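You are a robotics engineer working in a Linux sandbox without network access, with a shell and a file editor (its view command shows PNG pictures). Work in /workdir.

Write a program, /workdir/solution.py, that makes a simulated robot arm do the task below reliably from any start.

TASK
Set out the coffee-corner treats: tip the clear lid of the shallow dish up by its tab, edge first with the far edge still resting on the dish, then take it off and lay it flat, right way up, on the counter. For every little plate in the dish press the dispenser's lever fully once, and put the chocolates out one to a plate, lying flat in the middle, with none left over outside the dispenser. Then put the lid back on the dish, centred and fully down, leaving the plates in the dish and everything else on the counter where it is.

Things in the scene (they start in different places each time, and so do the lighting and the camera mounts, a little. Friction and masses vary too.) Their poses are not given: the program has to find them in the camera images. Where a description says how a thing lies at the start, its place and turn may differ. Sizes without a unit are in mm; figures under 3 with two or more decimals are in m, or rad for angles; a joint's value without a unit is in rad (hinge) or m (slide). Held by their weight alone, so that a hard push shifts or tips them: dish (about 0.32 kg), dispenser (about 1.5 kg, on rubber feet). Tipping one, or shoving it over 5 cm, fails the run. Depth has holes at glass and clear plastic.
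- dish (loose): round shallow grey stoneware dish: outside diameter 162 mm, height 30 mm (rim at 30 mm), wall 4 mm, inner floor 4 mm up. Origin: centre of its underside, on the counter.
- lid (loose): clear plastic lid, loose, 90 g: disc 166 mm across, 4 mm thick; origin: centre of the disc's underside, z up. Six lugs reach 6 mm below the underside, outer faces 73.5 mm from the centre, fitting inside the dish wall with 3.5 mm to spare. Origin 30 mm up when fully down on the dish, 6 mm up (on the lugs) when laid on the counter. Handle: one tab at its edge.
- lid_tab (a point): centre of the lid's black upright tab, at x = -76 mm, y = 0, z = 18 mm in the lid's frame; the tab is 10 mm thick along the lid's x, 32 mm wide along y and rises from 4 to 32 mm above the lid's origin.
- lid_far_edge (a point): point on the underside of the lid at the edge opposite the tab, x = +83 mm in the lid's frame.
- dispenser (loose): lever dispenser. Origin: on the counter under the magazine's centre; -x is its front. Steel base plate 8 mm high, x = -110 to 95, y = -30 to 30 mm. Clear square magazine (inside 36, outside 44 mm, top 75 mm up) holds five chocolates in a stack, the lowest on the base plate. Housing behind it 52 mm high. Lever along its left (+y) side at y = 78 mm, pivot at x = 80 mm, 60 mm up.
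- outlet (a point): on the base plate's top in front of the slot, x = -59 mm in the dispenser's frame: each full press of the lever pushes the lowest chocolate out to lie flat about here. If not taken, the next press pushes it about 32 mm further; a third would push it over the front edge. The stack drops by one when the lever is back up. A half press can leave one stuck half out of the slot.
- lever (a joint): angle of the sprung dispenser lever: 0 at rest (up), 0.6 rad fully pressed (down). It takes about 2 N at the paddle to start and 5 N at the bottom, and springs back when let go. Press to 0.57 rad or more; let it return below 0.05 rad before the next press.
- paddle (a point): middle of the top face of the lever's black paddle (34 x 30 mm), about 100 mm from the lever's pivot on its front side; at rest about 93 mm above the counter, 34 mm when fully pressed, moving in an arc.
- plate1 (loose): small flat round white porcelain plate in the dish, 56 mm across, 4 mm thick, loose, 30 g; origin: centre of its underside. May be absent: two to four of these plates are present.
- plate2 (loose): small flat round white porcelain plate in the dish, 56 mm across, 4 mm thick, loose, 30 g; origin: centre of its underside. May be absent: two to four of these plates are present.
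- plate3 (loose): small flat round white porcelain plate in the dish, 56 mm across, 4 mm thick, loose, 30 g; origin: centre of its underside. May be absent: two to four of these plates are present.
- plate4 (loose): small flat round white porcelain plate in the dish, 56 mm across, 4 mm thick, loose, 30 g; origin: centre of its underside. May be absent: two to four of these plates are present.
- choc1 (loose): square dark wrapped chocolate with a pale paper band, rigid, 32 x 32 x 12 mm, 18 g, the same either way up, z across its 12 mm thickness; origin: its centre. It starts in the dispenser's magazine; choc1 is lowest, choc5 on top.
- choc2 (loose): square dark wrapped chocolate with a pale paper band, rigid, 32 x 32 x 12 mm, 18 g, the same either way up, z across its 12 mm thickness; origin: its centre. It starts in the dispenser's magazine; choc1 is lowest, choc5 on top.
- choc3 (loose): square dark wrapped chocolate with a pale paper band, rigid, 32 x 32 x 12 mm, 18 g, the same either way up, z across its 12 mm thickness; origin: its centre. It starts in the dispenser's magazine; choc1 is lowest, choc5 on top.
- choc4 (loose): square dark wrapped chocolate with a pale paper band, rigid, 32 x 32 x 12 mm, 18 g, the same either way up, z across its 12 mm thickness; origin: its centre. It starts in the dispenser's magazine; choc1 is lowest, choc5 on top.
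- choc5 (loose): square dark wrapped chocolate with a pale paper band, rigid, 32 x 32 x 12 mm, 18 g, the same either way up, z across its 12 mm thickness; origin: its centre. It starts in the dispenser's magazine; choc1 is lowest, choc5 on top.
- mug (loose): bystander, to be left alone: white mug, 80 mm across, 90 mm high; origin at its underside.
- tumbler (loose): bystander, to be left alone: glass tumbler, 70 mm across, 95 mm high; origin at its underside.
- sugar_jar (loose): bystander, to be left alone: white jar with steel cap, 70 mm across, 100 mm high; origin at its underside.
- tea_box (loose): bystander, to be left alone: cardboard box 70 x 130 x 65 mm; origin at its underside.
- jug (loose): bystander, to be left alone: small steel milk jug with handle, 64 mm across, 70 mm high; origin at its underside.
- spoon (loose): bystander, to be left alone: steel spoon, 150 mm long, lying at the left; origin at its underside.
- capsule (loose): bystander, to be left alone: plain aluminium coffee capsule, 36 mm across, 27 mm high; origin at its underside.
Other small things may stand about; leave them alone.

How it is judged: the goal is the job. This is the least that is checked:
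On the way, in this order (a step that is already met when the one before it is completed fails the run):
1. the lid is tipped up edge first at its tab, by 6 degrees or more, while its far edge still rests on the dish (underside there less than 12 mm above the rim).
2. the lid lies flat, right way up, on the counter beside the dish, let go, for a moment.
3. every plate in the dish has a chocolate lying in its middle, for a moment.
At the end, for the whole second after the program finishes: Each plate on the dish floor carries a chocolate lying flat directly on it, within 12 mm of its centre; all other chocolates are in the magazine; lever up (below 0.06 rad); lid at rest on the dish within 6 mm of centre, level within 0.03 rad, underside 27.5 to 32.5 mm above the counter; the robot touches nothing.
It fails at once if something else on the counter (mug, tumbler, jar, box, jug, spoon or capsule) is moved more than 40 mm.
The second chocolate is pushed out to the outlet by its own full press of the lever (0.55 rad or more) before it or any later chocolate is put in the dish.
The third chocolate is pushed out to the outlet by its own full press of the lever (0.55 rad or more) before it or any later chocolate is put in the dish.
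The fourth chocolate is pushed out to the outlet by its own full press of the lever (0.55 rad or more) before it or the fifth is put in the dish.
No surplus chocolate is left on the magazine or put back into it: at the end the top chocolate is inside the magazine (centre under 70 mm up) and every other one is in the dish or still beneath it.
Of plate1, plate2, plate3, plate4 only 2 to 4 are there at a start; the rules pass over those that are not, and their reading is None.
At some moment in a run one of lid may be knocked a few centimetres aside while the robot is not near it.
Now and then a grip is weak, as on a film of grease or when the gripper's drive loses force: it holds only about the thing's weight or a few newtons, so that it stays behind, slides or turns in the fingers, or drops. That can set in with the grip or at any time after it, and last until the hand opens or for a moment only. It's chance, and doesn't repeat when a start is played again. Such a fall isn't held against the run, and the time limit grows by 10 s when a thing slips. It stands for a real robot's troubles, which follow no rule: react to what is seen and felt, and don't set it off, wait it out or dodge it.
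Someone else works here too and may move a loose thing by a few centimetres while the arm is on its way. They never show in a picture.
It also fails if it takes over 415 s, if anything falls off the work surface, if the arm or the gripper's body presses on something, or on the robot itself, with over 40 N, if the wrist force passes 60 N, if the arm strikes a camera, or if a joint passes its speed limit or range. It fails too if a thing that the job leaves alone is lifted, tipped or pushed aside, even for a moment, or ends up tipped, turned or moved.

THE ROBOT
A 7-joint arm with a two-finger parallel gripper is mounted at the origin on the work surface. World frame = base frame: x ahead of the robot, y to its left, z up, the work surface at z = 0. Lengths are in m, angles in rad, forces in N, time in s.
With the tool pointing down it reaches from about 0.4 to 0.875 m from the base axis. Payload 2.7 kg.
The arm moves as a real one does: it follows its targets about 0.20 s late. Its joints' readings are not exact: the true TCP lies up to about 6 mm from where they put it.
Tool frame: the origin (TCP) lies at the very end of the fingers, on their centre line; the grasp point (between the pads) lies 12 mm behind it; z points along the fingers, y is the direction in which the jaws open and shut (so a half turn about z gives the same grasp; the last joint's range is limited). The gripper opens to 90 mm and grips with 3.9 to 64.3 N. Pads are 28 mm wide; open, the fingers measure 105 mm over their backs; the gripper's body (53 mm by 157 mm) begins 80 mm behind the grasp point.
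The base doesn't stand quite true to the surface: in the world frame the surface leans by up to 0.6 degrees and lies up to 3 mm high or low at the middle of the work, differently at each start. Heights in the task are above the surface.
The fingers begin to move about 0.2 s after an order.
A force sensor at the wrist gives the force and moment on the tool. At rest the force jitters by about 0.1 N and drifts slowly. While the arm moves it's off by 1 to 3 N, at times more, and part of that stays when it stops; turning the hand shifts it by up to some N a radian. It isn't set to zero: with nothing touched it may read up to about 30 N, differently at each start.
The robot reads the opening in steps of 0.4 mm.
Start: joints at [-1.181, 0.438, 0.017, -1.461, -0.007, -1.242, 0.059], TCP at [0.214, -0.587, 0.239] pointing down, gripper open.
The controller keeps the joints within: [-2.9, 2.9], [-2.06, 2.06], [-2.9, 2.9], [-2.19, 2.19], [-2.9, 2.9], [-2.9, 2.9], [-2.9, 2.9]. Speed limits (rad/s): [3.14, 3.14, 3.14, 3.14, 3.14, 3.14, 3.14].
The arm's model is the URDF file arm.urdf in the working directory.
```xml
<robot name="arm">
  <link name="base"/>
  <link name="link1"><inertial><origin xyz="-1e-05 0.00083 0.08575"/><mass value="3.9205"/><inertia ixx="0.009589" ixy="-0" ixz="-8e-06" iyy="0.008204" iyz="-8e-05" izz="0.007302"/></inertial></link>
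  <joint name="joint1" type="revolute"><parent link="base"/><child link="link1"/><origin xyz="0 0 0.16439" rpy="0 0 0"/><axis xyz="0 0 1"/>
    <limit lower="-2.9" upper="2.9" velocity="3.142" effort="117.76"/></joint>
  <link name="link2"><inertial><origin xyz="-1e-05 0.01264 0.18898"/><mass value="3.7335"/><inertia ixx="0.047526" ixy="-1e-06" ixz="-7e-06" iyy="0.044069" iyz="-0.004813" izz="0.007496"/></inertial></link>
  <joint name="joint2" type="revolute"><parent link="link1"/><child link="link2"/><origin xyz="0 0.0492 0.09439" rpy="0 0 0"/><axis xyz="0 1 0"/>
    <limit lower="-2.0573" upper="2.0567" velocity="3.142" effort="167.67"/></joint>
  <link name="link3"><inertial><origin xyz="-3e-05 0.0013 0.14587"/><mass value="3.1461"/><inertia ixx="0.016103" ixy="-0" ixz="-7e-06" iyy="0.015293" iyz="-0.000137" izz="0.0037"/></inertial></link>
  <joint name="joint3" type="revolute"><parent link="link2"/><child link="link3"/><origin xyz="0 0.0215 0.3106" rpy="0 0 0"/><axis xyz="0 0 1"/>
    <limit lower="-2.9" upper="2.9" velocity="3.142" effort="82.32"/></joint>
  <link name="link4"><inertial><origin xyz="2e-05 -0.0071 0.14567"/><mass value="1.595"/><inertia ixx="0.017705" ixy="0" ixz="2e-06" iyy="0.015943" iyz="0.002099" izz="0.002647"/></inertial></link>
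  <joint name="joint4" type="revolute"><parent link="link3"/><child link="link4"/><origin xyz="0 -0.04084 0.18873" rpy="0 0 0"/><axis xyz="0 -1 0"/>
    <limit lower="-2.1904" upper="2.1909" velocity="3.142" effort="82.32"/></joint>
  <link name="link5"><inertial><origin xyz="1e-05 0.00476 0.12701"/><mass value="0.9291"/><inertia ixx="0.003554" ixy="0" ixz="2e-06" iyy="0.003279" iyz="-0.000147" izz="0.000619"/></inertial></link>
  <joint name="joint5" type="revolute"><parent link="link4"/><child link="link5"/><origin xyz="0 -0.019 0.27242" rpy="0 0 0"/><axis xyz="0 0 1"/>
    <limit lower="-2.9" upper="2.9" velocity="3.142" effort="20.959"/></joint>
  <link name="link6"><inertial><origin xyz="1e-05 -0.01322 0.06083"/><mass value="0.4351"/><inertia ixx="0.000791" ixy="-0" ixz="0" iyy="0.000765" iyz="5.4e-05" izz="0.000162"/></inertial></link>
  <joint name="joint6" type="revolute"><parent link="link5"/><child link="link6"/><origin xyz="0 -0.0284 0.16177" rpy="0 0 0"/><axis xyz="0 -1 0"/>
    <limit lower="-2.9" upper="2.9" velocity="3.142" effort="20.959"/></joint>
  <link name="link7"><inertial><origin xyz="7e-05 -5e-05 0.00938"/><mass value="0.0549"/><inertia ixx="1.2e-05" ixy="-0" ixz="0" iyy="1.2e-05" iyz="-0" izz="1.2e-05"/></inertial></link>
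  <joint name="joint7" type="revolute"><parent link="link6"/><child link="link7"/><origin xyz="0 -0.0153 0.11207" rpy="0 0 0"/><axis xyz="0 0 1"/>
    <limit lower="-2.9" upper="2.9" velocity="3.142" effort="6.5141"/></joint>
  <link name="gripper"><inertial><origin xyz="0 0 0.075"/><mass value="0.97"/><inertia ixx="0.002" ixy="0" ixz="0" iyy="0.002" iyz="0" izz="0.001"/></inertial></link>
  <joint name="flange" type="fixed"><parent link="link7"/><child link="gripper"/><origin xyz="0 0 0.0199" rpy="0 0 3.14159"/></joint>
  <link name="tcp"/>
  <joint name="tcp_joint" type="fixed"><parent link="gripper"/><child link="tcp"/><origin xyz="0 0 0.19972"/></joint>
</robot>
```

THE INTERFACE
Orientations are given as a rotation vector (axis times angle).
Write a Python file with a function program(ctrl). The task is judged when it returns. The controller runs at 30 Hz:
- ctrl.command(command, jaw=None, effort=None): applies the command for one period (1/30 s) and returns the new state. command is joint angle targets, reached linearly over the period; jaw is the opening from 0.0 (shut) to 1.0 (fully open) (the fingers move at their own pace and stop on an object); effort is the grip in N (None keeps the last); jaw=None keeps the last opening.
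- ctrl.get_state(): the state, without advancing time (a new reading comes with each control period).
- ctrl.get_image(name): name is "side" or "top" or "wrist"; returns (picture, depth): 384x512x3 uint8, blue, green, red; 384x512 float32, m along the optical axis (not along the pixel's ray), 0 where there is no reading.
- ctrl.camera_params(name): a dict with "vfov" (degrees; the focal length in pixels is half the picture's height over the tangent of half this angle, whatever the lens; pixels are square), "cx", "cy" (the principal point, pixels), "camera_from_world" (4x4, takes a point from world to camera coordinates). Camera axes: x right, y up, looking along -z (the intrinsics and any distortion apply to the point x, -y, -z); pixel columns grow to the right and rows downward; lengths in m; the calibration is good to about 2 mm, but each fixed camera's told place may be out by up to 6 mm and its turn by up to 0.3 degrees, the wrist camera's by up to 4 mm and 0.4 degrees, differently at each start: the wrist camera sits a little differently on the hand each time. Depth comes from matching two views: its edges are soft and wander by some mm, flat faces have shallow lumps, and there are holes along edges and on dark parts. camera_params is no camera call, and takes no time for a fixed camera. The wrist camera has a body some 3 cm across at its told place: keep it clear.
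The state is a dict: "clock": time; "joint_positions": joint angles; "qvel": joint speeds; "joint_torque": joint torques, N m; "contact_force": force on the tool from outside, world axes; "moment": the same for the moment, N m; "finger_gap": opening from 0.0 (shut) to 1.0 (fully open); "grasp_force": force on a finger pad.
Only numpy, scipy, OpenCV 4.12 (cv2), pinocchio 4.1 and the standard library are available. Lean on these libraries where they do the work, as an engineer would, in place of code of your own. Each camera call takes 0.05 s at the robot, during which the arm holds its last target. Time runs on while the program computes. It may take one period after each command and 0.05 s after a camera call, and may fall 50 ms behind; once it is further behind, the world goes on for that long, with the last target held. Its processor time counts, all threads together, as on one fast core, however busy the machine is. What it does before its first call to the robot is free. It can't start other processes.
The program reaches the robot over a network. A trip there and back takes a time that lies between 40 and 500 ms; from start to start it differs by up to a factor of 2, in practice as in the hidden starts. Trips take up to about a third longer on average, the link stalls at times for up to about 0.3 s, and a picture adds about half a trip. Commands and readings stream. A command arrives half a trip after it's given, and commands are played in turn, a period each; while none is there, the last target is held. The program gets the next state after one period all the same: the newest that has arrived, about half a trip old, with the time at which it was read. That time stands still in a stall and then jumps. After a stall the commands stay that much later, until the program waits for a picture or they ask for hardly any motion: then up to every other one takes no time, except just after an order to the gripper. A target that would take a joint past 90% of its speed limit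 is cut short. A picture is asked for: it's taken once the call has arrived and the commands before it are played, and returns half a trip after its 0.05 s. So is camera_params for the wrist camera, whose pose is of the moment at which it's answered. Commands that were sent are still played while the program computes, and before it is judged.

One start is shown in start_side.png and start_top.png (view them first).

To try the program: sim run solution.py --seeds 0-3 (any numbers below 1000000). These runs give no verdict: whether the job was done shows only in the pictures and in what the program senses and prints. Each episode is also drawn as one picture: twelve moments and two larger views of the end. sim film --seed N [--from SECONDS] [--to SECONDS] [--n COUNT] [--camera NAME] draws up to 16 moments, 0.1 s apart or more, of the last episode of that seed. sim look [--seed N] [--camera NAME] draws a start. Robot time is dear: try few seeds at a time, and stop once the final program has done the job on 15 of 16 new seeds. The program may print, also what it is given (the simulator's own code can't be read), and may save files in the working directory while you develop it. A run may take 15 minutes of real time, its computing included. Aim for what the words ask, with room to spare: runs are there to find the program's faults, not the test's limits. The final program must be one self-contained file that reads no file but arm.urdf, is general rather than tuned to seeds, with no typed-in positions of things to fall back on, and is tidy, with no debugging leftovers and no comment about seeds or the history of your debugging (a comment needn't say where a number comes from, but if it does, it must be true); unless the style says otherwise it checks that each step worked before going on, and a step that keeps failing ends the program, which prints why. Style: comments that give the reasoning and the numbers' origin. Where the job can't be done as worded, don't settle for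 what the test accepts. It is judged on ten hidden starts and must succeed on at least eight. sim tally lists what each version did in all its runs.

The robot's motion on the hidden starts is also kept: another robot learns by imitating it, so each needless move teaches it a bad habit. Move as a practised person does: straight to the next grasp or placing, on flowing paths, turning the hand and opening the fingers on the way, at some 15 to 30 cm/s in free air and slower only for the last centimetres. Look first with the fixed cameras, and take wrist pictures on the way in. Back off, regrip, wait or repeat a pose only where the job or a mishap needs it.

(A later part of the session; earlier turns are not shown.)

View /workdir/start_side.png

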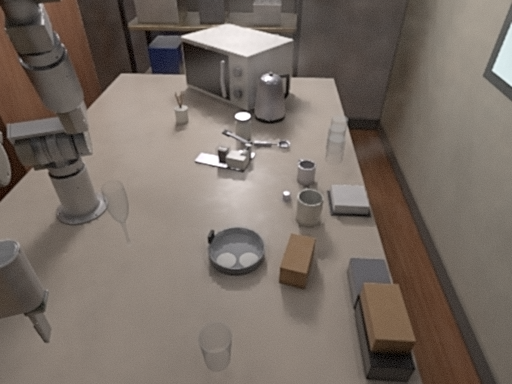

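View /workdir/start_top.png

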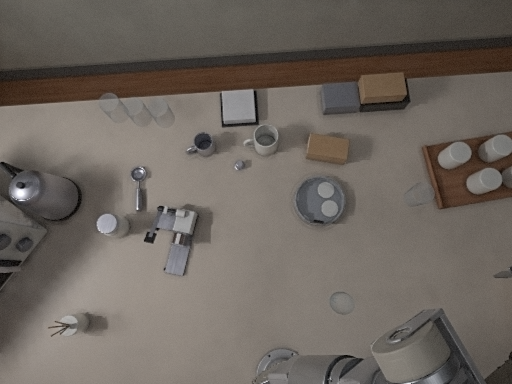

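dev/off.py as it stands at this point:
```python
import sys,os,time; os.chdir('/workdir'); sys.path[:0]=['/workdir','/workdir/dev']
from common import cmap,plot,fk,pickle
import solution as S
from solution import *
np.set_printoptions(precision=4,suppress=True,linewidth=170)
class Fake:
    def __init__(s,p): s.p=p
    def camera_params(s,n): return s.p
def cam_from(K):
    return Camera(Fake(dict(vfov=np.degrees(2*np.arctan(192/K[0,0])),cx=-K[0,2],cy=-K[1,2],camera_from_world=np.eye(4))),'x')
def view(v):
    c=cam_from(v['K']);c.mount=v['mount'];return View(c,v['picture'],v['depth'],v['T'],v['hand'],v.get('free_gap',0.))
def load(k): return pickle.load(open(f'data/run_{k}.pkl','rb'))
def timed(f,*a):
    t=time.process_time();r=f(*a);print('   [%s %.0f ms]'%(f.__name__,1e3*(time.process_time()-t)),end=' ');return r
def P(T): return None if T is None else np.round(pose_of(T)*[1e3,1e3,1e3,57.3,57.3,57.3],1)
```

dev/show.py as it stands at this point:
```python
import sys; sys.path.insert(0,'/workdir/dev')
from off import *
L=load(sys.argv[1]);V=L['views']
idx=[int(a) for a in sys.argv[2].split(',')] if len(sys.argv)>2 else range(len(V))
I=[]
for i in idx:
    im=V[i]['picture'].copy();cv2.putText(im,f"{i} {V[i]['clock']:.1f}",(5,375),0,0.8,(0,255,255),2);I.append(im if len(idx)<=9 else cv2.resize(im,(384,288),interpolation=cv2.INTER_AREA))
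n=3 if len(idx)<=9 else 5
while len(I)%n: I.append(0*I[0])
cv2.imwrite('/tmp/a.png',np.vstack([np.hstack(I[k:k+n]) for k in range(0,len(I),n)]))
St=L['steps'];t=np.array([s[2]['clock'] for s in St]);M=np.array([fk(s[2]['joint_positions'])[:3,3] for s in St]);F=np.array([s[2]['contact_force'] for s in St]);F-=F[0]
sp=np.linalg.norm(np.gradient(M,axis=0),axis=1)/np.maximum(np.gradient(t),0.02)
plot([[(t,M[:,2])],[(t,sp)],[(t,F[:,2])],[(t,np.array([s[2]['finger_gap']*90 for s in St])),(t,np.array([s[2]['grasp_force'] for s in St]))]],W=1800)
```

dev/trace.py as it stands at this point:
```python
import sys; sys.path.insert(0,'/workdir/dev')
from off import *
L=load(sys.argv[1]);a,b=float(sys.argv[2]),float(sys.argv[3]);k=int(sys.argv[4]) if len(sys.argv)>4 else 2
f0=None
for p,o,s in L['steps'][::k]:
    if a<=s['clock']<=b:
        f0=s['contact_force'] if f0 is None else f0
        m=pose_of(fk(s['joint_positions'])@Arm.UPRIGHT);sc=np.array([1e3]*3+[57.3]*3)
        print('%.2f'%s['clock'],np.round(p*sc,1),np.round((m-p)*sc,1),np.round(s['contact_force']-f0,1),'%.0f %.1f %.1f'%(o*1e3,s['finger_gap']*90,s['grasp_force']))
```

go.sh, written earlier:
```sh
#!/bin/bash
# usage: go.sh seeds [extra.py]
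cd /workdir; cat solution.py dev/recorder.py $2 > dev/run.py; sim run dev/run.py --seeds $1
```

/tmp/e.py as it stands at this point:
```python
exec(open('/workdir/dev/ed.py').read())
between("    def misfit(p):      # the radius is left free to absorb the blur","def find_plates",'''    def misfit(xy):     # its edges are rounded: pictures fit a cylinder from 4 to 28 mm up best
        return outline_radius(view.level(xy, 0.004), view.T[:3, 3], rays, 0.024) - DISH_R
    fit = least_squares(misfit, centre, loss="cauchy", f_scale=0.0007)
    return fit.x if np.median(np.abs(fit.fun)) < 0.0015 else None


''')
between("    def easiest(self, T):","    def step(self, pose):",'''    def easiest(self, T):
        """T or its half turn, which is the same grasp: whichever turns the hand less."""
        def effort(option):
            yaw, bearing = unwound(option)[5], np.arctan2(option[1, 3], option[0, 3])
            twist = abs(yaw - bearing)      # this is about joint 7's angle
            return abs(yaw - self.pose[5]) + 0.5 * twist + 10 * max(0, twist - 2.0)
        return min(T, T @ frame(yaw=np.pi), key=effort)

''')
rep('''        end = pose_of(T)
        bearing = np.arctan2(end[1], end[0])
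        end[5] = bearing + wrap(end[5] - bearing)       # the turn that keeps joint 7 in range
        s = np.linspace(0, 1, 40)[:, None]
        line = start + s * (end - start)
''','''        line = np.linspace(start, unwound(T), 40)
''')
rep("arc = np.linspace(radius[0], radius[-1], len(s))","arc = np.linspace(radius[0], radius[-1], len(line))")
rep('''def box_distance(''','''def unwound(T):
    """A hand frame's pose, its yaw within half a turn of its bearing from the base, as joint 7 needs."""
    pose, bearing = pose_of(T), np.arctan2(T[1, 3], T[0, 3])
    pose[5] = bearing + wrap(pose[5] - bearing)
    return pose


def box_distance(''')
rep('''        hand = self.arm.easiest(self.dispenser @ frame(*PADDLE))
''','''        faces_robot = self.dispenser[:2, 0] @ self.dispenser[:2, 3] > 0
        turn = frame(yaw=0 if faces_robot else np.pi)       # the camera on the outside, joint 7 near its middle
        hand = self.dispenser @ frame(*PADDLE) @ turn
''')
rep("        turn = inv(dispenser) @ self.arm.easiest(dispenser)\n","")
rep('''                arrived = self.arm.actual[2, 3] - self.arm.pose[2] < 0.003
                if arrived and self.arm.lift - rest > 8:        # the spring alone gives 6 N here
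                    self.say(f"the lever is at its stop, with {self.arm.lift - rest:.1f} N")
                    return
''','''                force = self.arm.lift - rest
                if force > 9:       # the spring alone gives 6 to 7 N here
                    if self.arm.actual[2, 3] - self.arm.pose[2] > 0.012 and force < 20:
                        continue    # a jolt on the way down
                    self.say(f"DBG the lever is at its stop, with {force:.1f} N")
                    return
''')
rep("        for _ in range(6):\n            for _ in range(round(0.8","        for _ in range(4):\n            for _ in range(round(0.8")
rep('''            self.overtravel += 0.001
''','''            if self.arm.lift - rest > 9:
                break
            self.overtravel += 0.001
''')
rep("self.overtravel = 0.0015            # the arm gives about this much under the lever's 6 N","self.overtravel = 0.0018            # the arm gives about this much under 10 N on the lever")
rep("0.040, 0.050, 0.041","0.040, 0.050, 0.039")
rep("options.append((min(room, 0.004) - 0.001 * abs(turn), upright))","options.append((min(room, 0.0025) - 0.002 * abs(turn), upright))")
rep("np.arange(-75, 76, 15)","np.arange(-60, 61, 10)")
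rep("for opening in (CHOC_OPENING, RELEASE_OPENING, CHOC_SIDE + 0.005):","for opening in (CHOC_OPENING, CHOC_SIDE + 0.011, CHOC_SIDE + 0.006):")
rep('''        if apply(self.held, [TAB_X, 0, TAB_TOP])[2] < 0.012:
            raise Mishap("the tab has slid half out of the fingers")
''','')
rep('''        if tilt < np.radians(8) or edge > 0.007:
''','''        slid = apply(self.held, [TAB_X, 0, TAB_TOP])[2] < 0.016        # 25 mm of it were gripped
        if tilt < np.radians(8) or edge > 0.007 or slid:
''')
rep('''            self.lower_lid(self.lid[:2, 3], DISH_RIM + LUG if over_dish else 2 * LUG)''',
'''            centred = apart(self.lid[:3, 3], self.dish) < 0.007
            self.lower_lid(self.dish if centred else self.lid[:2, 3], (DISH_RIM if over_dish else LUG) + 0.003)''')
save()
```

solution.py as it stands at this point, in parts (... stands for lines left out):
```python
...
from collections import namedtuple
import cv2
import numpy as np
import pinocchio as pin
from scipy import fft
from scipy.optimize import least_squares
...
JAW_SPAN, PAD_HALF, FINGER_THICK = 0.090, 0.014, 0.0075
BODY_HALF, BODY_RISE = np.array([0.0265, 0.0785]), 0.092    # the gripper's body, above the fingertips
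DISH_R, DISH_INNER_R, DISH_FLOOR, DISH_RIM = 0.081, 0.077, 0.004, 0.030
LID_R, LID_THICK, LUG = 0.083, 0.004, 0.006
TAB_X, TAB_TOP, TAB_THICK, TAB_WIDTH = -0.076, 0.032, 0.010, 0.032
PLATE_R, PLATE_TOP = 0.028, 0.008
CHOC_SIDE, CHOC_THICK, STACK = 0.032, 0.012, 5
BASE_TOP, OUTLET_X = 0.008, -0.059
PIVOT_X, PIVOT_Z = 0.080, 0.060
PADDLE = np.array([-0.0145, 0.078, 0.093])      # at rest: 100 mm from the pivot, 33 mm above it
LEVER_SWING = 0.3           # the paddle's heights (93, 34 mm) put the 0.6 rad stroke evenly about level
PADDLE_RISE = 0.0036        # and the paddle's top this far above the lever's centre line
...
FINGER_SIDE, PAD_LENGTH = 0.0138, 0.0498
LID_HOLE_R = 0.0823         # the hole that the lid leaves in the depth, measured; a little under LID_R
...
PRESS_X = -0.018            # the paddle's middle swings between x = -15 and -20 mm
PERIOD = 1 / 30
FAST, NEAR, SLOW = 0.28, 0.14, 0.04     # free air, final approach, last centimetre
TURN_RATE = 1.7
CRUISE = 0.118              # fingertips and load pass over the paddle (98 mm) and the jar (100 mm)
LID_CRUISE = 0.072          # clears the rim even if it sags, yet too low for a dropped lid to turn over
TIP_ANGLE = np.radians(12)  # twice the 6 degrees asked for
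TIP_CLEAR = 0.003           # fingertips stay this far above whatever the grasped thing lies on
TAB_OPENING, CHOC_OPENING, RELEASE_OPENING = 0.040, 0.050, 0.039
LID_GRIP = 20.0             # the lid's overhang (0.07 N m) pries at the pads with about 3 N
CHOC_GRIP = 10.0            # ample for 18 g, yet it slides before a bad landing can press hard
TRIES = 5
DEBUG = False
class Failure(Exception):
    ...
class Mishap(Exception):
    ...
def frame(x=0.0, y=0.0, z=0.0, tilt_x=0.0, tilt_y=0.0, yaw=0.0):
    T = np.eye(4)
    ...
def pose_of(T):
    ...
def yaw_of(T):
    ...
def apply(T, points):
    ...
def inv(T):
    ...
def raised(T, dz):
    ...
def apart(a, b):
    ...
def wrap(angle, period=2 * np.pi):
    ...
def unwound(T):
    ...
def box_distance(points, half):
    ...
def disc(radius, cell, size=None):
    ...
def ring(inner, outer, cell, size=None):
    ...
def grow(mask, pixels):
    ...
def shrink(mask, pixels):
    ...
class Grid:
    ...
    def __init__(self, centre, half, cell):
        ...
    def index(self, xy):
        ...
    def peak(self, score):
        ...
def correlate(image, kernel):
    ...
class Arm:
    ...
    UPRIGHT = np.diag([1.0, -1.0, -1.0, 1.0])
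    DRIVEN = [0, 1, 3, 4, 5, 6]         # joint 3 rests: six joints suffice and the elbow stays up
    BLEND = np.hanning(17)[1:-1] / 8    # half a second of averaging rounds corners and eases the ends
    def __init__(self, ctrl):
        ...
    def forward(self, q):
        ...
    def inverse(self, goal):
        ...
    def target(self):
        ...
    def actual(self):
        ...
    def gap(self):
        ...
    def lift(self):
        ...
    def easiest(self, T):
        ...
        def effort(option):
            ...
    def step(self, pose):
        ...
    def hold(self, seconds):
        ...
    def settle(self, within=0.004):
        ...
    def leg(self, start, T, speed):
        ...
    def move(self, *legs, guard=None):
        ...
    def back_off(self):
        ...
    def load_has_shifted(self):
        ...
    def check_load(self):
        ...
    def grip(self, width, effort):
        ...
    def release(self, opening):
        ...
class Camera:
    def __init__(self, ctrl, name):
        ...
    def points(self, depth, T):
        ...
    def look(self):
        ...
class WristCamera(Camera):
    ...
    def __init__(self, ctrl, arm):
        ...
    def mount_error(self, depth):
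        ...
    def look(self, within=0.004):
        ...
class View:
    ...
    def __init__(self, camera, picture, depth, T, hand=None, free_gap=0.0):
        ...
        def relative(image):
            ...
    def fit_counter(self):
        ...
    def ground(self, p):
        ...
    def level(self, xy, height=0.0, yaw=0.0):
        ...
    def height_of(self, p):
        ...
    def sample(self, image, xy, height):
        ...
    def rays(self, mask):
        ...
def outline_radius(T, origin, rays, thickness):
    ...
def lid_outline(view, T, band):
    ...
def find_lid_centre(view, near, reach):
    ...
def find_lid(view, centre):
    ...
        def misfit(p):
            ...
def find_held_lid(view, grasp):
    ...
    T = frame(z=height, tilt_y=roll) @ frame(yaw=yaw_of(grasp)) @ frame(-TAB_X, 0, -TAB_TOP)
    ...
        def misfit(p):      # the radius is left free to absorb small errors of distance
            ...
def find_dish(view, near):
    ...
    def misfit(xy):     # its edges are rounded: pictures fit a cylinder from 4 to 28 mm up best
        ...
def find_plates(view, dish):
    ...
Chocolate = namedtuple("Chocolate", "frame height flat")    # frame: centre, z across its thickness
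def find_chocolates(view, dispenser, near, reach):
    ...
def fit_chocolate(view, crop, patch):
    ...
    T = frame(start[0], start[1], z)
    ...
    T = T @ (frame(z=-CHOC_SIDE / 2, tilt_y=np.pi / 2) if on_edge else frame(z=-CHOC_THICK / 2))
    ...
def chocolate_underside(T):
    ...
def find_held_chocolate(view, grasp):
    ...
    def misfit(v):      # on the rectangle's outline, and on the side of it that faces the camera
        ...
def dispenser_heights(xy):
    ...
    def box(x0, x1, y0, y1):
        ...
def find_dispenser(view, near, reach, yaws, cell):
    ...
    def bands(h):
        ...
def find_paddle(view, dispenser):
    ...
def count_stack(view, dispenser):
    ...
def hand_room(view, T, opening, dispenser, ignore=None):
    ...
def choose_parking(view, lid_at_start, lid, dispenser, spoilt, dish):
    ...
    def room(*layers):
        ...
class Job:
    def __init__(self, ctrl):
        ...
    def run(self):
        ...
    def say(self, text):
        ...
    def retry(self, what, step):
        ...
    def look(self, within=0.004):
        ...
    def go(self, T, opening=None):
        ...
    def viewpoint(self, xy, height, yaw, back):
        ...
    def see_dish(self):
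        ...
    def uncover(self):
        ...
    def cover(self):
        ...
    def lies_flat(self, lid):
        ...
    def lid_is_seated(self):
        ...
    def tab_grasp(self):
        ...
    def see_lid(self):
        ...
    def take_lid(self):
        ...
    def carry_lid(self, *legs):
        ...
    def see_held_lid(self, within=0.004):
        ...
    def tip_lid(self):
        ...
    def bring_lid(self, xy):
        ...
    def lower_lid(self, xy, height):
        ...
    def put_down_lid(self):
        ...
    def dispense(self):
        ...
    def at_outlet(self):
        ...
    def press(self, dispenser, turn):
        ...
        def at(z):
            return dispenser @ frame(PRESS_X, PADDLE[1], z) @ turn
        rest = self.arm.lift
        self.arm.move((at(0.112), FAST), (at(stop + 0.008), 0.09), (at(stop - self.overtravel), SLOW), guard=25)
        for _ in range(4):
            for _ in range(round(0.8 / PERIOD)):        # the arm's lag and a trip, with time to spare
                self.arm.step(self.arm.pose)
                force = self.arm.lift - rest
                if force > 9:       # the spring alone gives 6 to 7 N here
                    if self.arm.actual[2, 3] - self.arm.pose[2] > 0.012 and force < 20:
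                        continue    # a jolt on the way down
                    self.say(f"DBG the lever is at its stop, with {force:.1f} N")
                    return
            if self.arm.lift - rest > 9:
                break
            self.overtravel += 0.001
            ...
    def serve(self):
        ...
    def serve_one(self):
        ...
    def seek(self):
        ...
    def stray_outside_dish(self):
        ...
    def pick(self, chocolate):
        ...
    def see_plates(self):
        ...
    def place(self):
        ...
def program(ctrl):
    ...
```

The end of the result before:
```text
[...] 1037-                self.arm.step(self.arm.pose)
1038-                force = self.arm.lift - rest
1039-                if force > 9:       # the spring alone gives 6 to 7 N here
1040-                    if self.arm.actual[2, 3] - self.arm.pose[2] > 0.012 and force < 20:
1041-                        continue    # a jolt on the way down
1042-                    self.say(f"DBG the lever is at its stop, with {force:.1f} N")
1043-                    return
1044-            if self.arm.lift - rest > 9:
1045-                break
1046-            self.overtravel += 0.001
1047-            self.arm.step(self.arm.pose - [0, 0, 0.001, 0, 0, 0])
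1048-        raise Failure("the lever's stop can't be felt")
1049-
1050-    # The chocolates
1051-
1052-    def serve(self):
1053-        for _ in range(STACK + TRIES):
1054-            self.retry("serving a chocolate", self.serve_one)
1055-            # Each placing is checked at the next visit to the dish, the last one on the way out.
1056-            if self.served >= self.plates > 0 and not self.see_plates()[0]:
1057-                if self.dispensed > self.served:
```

```bash
cd /workdir; cat > /tmp/e.py <<'E'
exec(open('/workdir/dev/ed.py').read())
between("                force = self.arm.lift - rest\n                if force > 9:","            self.overtravel += 0.001",'''                resisted = self.arm.lift - rest > 9         # the spring alone gives 6 to 7 N here
                if resisted and self.arm.actual[2, 3] - self.arm.pose[2] < 0.006:
                    self.say(f"DBG the lever is at its stop, with {self.arm.lift - rest:.1f} N")
                    return
            if resisted:
                raise Mishap("the lever is held up short of its stop")
''')
save()
E
python3 /tmp/e.py; wc solution.py; grep -n "^def \|^class \|    def " solution.py | awk -F'def |class ' '{printf "%s%s; ", $1,$2}' | sed 's/([^)]*)//g; s/  */ /g'
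cat > dev/fault.py <<'E'

# ---- development fault injection: let go of the load for a moment at chosen places
_FAULTS = list(FAULTS)
_jinit = Job.__init__
def _ji(self, ctrl):
    _jinit(self, ctrl); Arm.job = self; self.ngrip = 0
Job.__init__ = _ji
_grip = Arm.grip
def _g(self, width, effort):
    _grip(self, width, effort); self.job.ngrip += 1; self.origin = self.pose.copy()
Arm.grip = _g
_step2 = Arm.step
def _st2(self, pose):
    if _FAULTS and self.load:
        kind, cond = _FAULTS[0]
        if (kind == "lid") == (self.load < 0.02) and cond(self, self.job):
            _FAULTS.pop(0); self.drop = 9; print("INJECT", kind, np.round(self.pose[:3], 3), self.state["clock"])
    if getattr(self, "drop", 0):
        self.drop -= 1; keep, load = self.opening, self.load
        self.opening = (load or 0) + 0.0012; _step2(self, pose); self.opening = keep
    else:
        _step2(self, pose)
Arm.step = _st2
E
cat > /tmp/f1.py <<'E'
FAULTS = [("lid", lambda a, j: j.tipped and apart(a.pose, a.origin) > 0.09),
          ("choc", lambda a, j: apart(a.pose, j.lid[:3, 3]) < 0.10),
          ("choc", lambda a, j: j.served == 1 and apart(a.pose, a.origin) > 0.12),
          ("choc", lambda a, j: j.served == 1 and apart(a.pose, j.dish) < 0.05 and a.pose[2] < 0.10),
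          ("lid", lambda a, j: apart(a.pose, a.origin) > 0.12)]
E
cat dev/fault.py >> /tmp/f1.py; time dev/go.sh 6,7 /tmp/f1.py > /tmp/o.txt; grep -v "DBG plate\|DBG left\|DBG disp" /tmp/o.txt
```

```text
 1174  7145 58428 solution.py
57:Failure:; 61:Mishap:; 67:frame:; 74:pose_of:; 81:yaw_of:; 85:apply:; 89:inv:; 93:raised:; 97:apart:; 102:wrap:; 106:unwound:; 113:box_distance:; 119:disc:; 124:ring:; 130:grow:; 134:shrink:; 138:Grid:; 141: __init__:; 146: index:; 150: peak:; 155:correlate:; 161:Arm:; 168: __init__:; 181: forward:; 185: inverse:; 199: target:; 203: actual:; 207: gap:; 211: lift:; 215: easiest:; 217: effort:; 223: step:; 230: hold:; 234: settle:; 242: leg:; 257: move:; 284: back_off:; 292: load_has_shifted:; 296: check_load:; 305: grip:; 322: release:; 330:Camera:; 331: __init__:; 341: points:; 344: look:; 348:WristCamera:; 351: __init__:; 357: mount_error:; 375: look:; 383:View:; 386: __init__:; 402: relative:; 411: fit_counter:; 421: ground:; 424: level:; 429: height_of:; 432: sample:; 439: rays:; 445:outline_radius:; 452:lid_outline:; 460:find_lid_centre:; 468:find_lid:; 493: misfit:; 509:find_held_lid:; 527: misfit: # the radius is left free to absorb small errors of distance; 536:find_dish:; 555: misfit: # its edges are rounded: pictures fit a cylinder from 4 to 28 mm up best; 561:find_plates:; 581:find_chocolates:; 605:fit_chocolate:; 638:chocolate_underside:; 643:find_held_chocolate:; 651: misfit: # on the rectangle's outline, and on the side of it that faces the camera; 663:dispenser_heights:; 667: box:; 677:find_dispenser:; 679: bands:; 697:find_paddle:; 709:count_stack:; 716:hand_room:; 731:choose_parking:; 740: room:; 771:Job:; 772: __init__:; 792: run:; 798: say:; 801: retry:; 810: look:; 814: go:; 826: viewpoint:; 832: see_dish:; 840: uncover:; 863: cover:; 877: lies_flat:; 881: lid_is_seated:; 889: tab_grasp:; 893: see_lid:; 910: take_lid:; 917: carry_lid:; 925: see_held_lid:; 932: tip_lid:; 953: bring_lid:; 965: lower_lid:; 973: put_down_lid:;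 983: dispense:; 1011: at_outlet:; 1025: press:; 1031: at:; 1050: serve:; 1060: serve_one:; 1072: seek:; 1094: stray_outside_dish:; 1100: pick:; 1118: see_plates:; 1141: place:; 1170:program:; seed 6: ran (101.25 s, 0.98 s of it while the program computed)
  peaks (forces smoothed over 0.04 s; joint_speed as a share of its limit): {'wrist_N': 18.72, 'joint_speed': 0.59}; upsets: ['lid knocked at 21.8 s']
  printed:
    mount error [-0.86 -1.1   3.07]
       5.5 s  DBG lid [615.2 222.8  31.   -0.2   0.5 -39.7]
       9.6 s  DBG held [ 0.2 -1.   0.4 -0.   0.  -0. ]
       9.6 s  the lid is tipped by 12.6 degrees, far edge -0.9 mm from the rim
    INJECT lid [0.524 0.186 0.08 ] 10.5667
      12.1 s  taking the lid off: it slipped out of the fingers
      13.5 s  DBG lid [567.8 116.7  23.6  12.6  -2.5 -42.1]
      13.5 s  DBG flat 12.8 23.2
      17.7 s  DBG held [-0.3  1.2  0.4 -0.  -0.  -0. ]
      20.0 s  DBG flat 0.6 6.2
      20.0 s  the lid lies on the counter
      24.5 s  DBG the lever is at its stop, with 12.0 N
      26.7 s  DBG pick [ 506.7 -313.    14.9    0.2    1.2   82.8] 0.0147
    INJECT choc [ 0.534 -0.064  0.118] 30.0083
      31.6 s  serving a chocolate: it slipped out of the fingers
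      33.5 s  DBG pick [543.  -46.4   7.5   0.2   0.8 -57.2] 0.0063
      38.1 s  DBG held [-0.7  0.   1.3] 0.0
      45.4 s  DBG the lever is at its stop, with 12.4 N
      47.5 s  DBG pick [ 506.1 -312.5   15.     0.1    0.9  -96.8] 0.0146
    INJECT choc [ 0.518 -0.184  0.118] 50.425
      52.0 s  serving a chocolate: it slipped out of the fingers
      53.9 s  DBG pick [ 505.3 -111.1    7.5    0.     0.4  -79.6] 0.0062
      58.6 s  DBG held [1.  0.  3.2] -0.0
    INJECT choc [0.587 0.2   0.099] 59.1833
      60.8 s  serving a chocolate: it slipped out of the fingers
      62.7 s  DBG pick [597.  194.1  13.6  -0.1  -6.7  99.7] 0.0125
      66.5 s  DBG held [-0.1  0.   3.1] -7.4
      73.6 s  DBG the lever is at its stop, with 13.4 N
      75.8 s  DBG pick [ 506.1 -313.    14.9   -0.3    0.8   83.1] 0.0146
      81.1 s  DBG held [0.  0.  3.7] 0.1
      86.6 s  DBG lid [532.   59.9   6.9  -0.1   0.5 -42. ]
    INJECT lid [0.532 0.22  0.08 ] 89.9667
      91.5 s  putting the lid back: it slipped out of the fingers
      93.1 s  DBG lid [599.4 186.9  35.4  -0.1  -2.  -42.9]
      93.1 s  the lid is 37.1 mm off centre and 34.4 mm up
      96.6 s  DBG held [ 0.5 -0.7 -0.8  0.   0.  -0. ]
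      99.8 s  DBG lid [615.2 220.1  31.2  -0.2   0.5 -42.8]
      99.8 s  the lid is 1.1 mm off centre and 30.3 mm up
      99.8 s  done: 3 chocolates served and the lid back on
    log 347619
    weak readings [(11.0, 0.0, 10.3), (11.4, 0.0, 1.1), (11.9, 0.0, 0.4), (30.6, 0.0, 33.2), (31.0, 0.0, 3.1), (31.4, 0.0, 0.4), (51.1, 0.0, 33.2), (51.5, 0.0, 0.4), (52.0, 0.0, 0.4), (60.0, 0.0, 23.3), (60.5, 0.0, 0.4), (90.5, 0.0, 11.1), (91.3, 0.0, 0.4)]
seed 7: ran (95.39 s, 0.92 s of it while the program computed)
  peaks (forces smoothed over 0.04 s; joint_speed as a share of its limit): {'wrist_N': 15.74, 'joint_speed': 0.42}; upsets: ['lid knocked at 20.4 s']
  printed:
    mount error [-0.4   1.33  2.4 ]
       4.1 s  DBG lid [ 526.7 -244.6   28.2    0.5   -0.2  -35.4]
       8.1 s  DBG held [-0.4  0.   0.1 -0.  -0.   0. ]
       8.1 s  the lid is tipped by 12.5 degrees, far edge -2.2 mm from the rim
    INJECT lid [ 0.473 -0.11   0.079] 8.9
      10.7 s  taking the lid off: it slipped out of the fingers
      12.3 s  DBG lid [ 537.6 -126.5   21.4  -13.7    0.3  -32.3]
      12.3 s  DBG flat 13.7 21.1
      16.6 s  DBG held [-1.1 -0.  -0.1  1.6 -0.   0. ]
      18.9 s  DBG flat 0.5 5.6
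      18.9 s  the lid lies on the counter
      23.7 s  DBG the lever is at its stop, with 10.4 N
      25.7 s  DBG pick [412.6 149.7  16.1   0.4   0.5  99.5] 0.0143
      30.5 s  DBG held [-0.5  0.   2.6] 0.2
      37.8 s  DBG the lever is at its stop, with 12.0 N
      39.8 s  DBG pick [411.8 149.6  16.1  -0.4   0.3 101.4] 0.0144
      44.9 s  DBG held [0.8 0.  2.5] 0.3
      52.2 s  DBG the lever is at its stop, with 9.0 N
      54.3 s  DBG pick [411.9 149.9  16.1   0.4   0.2 -78.8] 0.0144
      59.1 s  DBG held [0.8 0.  2.6] 0.1
      66.1 s  DBG the lever is at its stop, with 12.1 N
      68.1 s  DBG pick [412.1 149.1  16.   -0.2  -0.3 -77.5] 0.0143
      73.0 s  DBG held [1.  0.  2.6] -0.2
      78.5 s  DBG lid [490.2 -35.3   5.5  -0.   -0.1 -31.1]
      83.2 s  DBG held [ 2.3 -5.  -4.9 -9.9 -0.  -0. ]
      86.2 s  DBG lid [ 523.1 -248.7   33.    -3.5    2.3  -30.5]
      86.2 s  the lid is 7.4 mm off centre and 33.4 mm up
      86.2 s  putting the lid back: the lid isn't down in the middle of the dish
      87.4 s  DBG lid [ 521.9 -249.2   32.5   -3.1    2.   -31. ]
      87.4 s  the lid is 7.7 mm off centre and 33.5 mm up
      90.8 s  DBG held [ 0.1  1.6  0.2 -0.   0.  -0. ]
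      93.8 s  DBG lid [ 525.9 -242.3   29.     0.    -0.1  -31.4]
      93.8 s  the lid is 1.3 mm off centre and 29.5 mm up
      93.8 s  done: 4 chocolates served and the lid back on
    log 293770
    weak readings [(9.3, 0.0, 10.3), (9.4, 0.0, 11.1), (9.5, 0.0, 11.1), (9.5, 0.0, 11.1), (9.6, 0.0, 11.1), (9.7, 0.0, 8.0), (9.7, 0.0, 1.9), (9.8, 0.0, 0.4), (9.9, 0.0, 0.4), (9.9, 0.0, 0.4), (10.0, 0.0, 0.4), (10.1, 0.0, 0.4), (10.5, 0.0, 0.4), (10.6, 0.0, 0.4), (10.6, 0.0, 0.4), (10.7, 0.0, 0.4), (10.7, 0.0, 0.4)]
seed 6 drawn, picture: /workdir/pics/film_24_6.png
seed 7 drawn, picture: /workdir/pics/film_24_7.png
2 run

real	2m50.231s
user	0m0.059s
sys	0m0.023s
```

```bash
cd /workdir; python3 - <<'E'
import sys; sys.path.insert(0,'/workdir/dev')
from off import *
L=load(293770);print([(i,round(v['clock'],1)) for i,v in enumerate(L['views'])])
E
python3 dev/show.py 293770 3,4,19,20,21,22; python3 dev/trace.py 293770 80 85.5 4
```

View /tmp/a.png

```text
[(0, 0.8), (1, 4.1), (2, 8.1), (3, 10.4), (4, 12.3), (5, 16.6), (6, 18.9), (7, 21.8), (8, 25.7), (9, 30.5), (10, 35.9), (11, 39.8), (12, 44.9), (13, 50.4), (14, 54.3), (15, 59.1), (16, 64.2), (17, 68.1), (18, 73.0), (19, 76.4), (20, 78.5), (21, 83.2), (22, 86.2), (23, 87.4), (24, 90.8), (25, 93.8)]
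80.04 [425.1   4.   12.4  -0.   -0.1  58.9] [15.4  1.3  6.   0.1 -1.3 -0. ] [0. 0. 0.] 0 40.1 0.0
80.17 [425.1   4.   12.4  -0.   -0.1  58.9] [15.6  1.3  5.7  0.1 -1.3 -0. ] [-0.1  0.1  0.2] 0 35.9 0.0
80.31 [425.1   4.   12.4  -0.   -0.1  58.9] [15.6  1.3  5.5  0.1 -1.3 -0. ] [-0.2  0.2  0. ] 0 21.0 0.1
80.44 [425.1   4.   12.4  -0.   -0.1  58.9] [15.6  1.3  5.4  0.1 -1.3 -0. ] [ 0.2  0.1 -0.9] 0 9.9 20.0
80.58 [425.1   4.   14.2  -0.   -0.1  58.9] [15.6  1.3  3.5  0.1 -1.3 -0. ] [ 0.1 -0.1 -0.4] 0 9.9 20.0
80.71 [425.1   4.   23.1  -0.   -0.1  58.9] [15.6  1.3 -5.4  0.1 -1.3 -0. ] [ 0.   0.  -0.4] 0 9.9 20.0
80.83 [425.1   4.   39.   -0.   -0.1  58.9] [ 15.6   1.3 -21.3   0.1  -1.3  -0. ] [ 0.  -0.1 -0.3] 0 9.9 20.0
80.97 [425.2   3.8  56.6  -0.   -0.1  58.9] [ 13.9   1.3 -38.3   0.1  -1.   -0. ] [ 0.5  0.4 -1.1] 0 9.9 20.0
81.11 [426.8  -0.6  71.2  -0.   -0.1  58.9] [  7.7   5.2 -44.3   0.   -0.6  -0. ] [ 0.1  0.2 -1.4] 0 9.9 20.0
81.24 [431.7 -16.2  78.   -0.   -0.1  58.9] [ -2.7  20.  -36.9  -0.1  -0.2   0.1] [ 0.1  0.4 -1. ] 0 9.9 20.0
81.38 [436.2 -40.5  79.   -0.   -0.1  58.9] [-13.8  43.4 -23.9  -0.2   0.3   0.3] [-1.1  0.5 -0.5] 0 9.9 20.0
81.51 [438.5 -66.6  79.   -0.   -0.1  58.9] [-13.6  63.7 -11.   -0.2   0.2   0.6] [-0.2  0.7 -0.3] 0 9.9 20.0
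81.64 [441.9 -92.7  79.   -0.   -0.1  58.9] [-10.4  73.8  -3.5  -0.1   0.    0.4] [-0.1  0.7 -1.5] 0 9.9 20.0
81.77 [ 446.4 -118.9   79.    -0.    -0.1   58.9] [-10.7  78.6   0.4  -0.1  -0.2   0.3] [ 0.1  0.  -0.2] 0 9.9 20.0
81.91 [ 451.  -145.    79.    -0.    -0.1   58.9] [-11.4  78.    3.   -0.1  -0.4   0.3] [-0.3  0.2 -0.2] 0 9.9 20.0
82.03 [ 455.5 -171.    79.1   -0.    -0.1   58.9] [-12.6  79.7   3.4  -0.2  -0.4   0.3] [-0.1 -0.3 -0.9] 0 9.9 20.0
82.17 [ 459.2 -192.5   79.1   -0.    -0.1   58.9] [-11.8  73.5   3.5  -0.2  -0.3   0.3] [-0.1 -0.  -0.3] 0 9.9 20.0
82.30 [ 460.9 -202.4   79.1   -0.    -0.1   58.9] [-9.4 59.1  3.6 -0.2 -0.3  0.2] [ 0.7 -0.2 -0.6] 0 9.9 20.0
82.44 [ 461.2 -203.8   79.1   -0.    -0.1   58.9] [-5.  33.9  3.7 -0.2 -0.3  0.2] [-0.1 -0.7 -0.9] 0 9.9 20.0
82.58 [ 461.2 -203.8   79.1   -0.    -0.1   58.9] [-1.7 14.5  3.2 -0.2 -0.3  0.1] [-0.1 -0.7 -0.6] 0 9.9 20.0
82.71 [ 461.2 -203.8   79.1   -0.    -0.1   58.9] [-0.4  4.6  1.7 -0.1 -0.1  0. ] [ 0.3 -0.4 -0.6] 0 9.9 20.0
82.83 [ 461.2 -203.8   79.1   -0.    -0.1   58.9] [-0.3  1.6  0.6 -0.  -0.   0. ] [ 0.  -0.  -0.9] 0 9.9 20.0
83.32 [ 461.2 -203.6   78.4    0.4   -0.4   58.9] [-0.  -0.   0.7 -0.5  0.3  0. ] [ 0.  -0.1 -0.6] 0 9.9 20.0
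83.46 [ 461.3 -202.4   73.9    3.2   -2.1   58.9] [-0.1 -1.4  5.2 -3.3  2.   0. ] [-0.1 -0.1 -0.7] 0 9.9 20.0
83.59 [ 461.4 -200.8   65.2    7.    -4.3   58.9] [-0.4 -2.8 13.8 -6.9  4.2  0. ] [ 0.   0.  -0.7] 0 9.9 20.0
83.72 [ 461.5 -200.2   56.6    8.4   -5.2   58.9] [-1.5 -1.8 20.8 -7.1  4.6  0.1] [-0.1  0.1 -0.5] 0 9.9 20.0
83.86 [ 461.5 -200.1   50.3    8.5   -5.2   58.9] [-0.9 -0.5 22.4 -4.4  3.1  0.2] [-0.2 -0.5 -0.4] 0 9.9 20.0
83.99 [ 461.5 -200.1   45.6    8.5   -5.2   58.9] [ 0.1 -0.7 20.  -1.8  1.4  0. ] [-0.9 -0.4 -0.3] 0 9.9 20.0
84.12 [ 461.5 -200.1   42.6    8.5   -5.2   58.9] [ 1.9 -1.5 16.7 -0.6  0.4 -0. ] [-0.5 -0.6 -0.6] 0 9.9 20.0
84.26 [ 461.5 -200.1   41.7    8.5   -5.2   58.9] [ 2.9 -1.5 11.  -0.2 -0.1  0.1] [0.4 0.9 3.1] 0 9.9 20.0
84.39 [ 461.5 -200.1   41.7    8.5   -5.2   58.9] [ 1.7 -0.6  5.5 -0.1 -0.1  0.1] [ 0.2 -0.2  2.6] 0 9.9 20.0
84.53 [ 461.5 -200.1   41.7    8.5   -5.2   58.9] [ 1.5 -0.2  2.8 -0.  -0.1  0. ] [0.8 1.  7.8] 40 9.9 20.0
84.66 [ 461.5 -200.1   41.7    8.5   -5.2   58.9] [ 1.6 -0.1  1.8 -0.  -0.1  0. ] [0.6 1.2 8.3] 40 9.9 20.0
84.79 [ 461.5 -200.1   43.6    8.5   -5.2   58.9] [ 1.6 -0.1 -0.4 -0.  -0.1  0.1] [0.2 1.  9. ] 40 9.9 20.0
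84.92 [ 461.1 -200.8   56.8    8.4   -5.1   58.9] [  0.7   1.1 -14.8   0.2  -0.1   0. ] [-0.3 -0.4 -0. ] 40 17.6 0.0
85.06 [ 456.9 -208.9   79.7    6.5   -4.    58.9] [  4.3   9.2 -38.1   2.   -1.1  -0. ] [-0.2 -0.5 -0.1] 40 32.8 0.0
85.19 [ 448.  -225.5   95.6    2.8   -1.8   58.9] [ 12.   26.6 -53.    5.9  -3.2  -0.2] [ 0.  -0.5 -1.1] 40 39.7 0.0
85.33 [ 442.2 -236.4  100.5    0.3   -0.3   58.9] [ 12.8  35.2 -45.    7.9  -4.   -0.4] [-0.8  0.4 -0.5] 40 40.1 0.0
85.46 [ 441.4 -238.   101.1   -0.    -0.1   58.9] [  9.6  24.9 -25.6   6.1  -3.2  -0.5] [-0.  -1.3  1.1] 40 40.1 0.0
```

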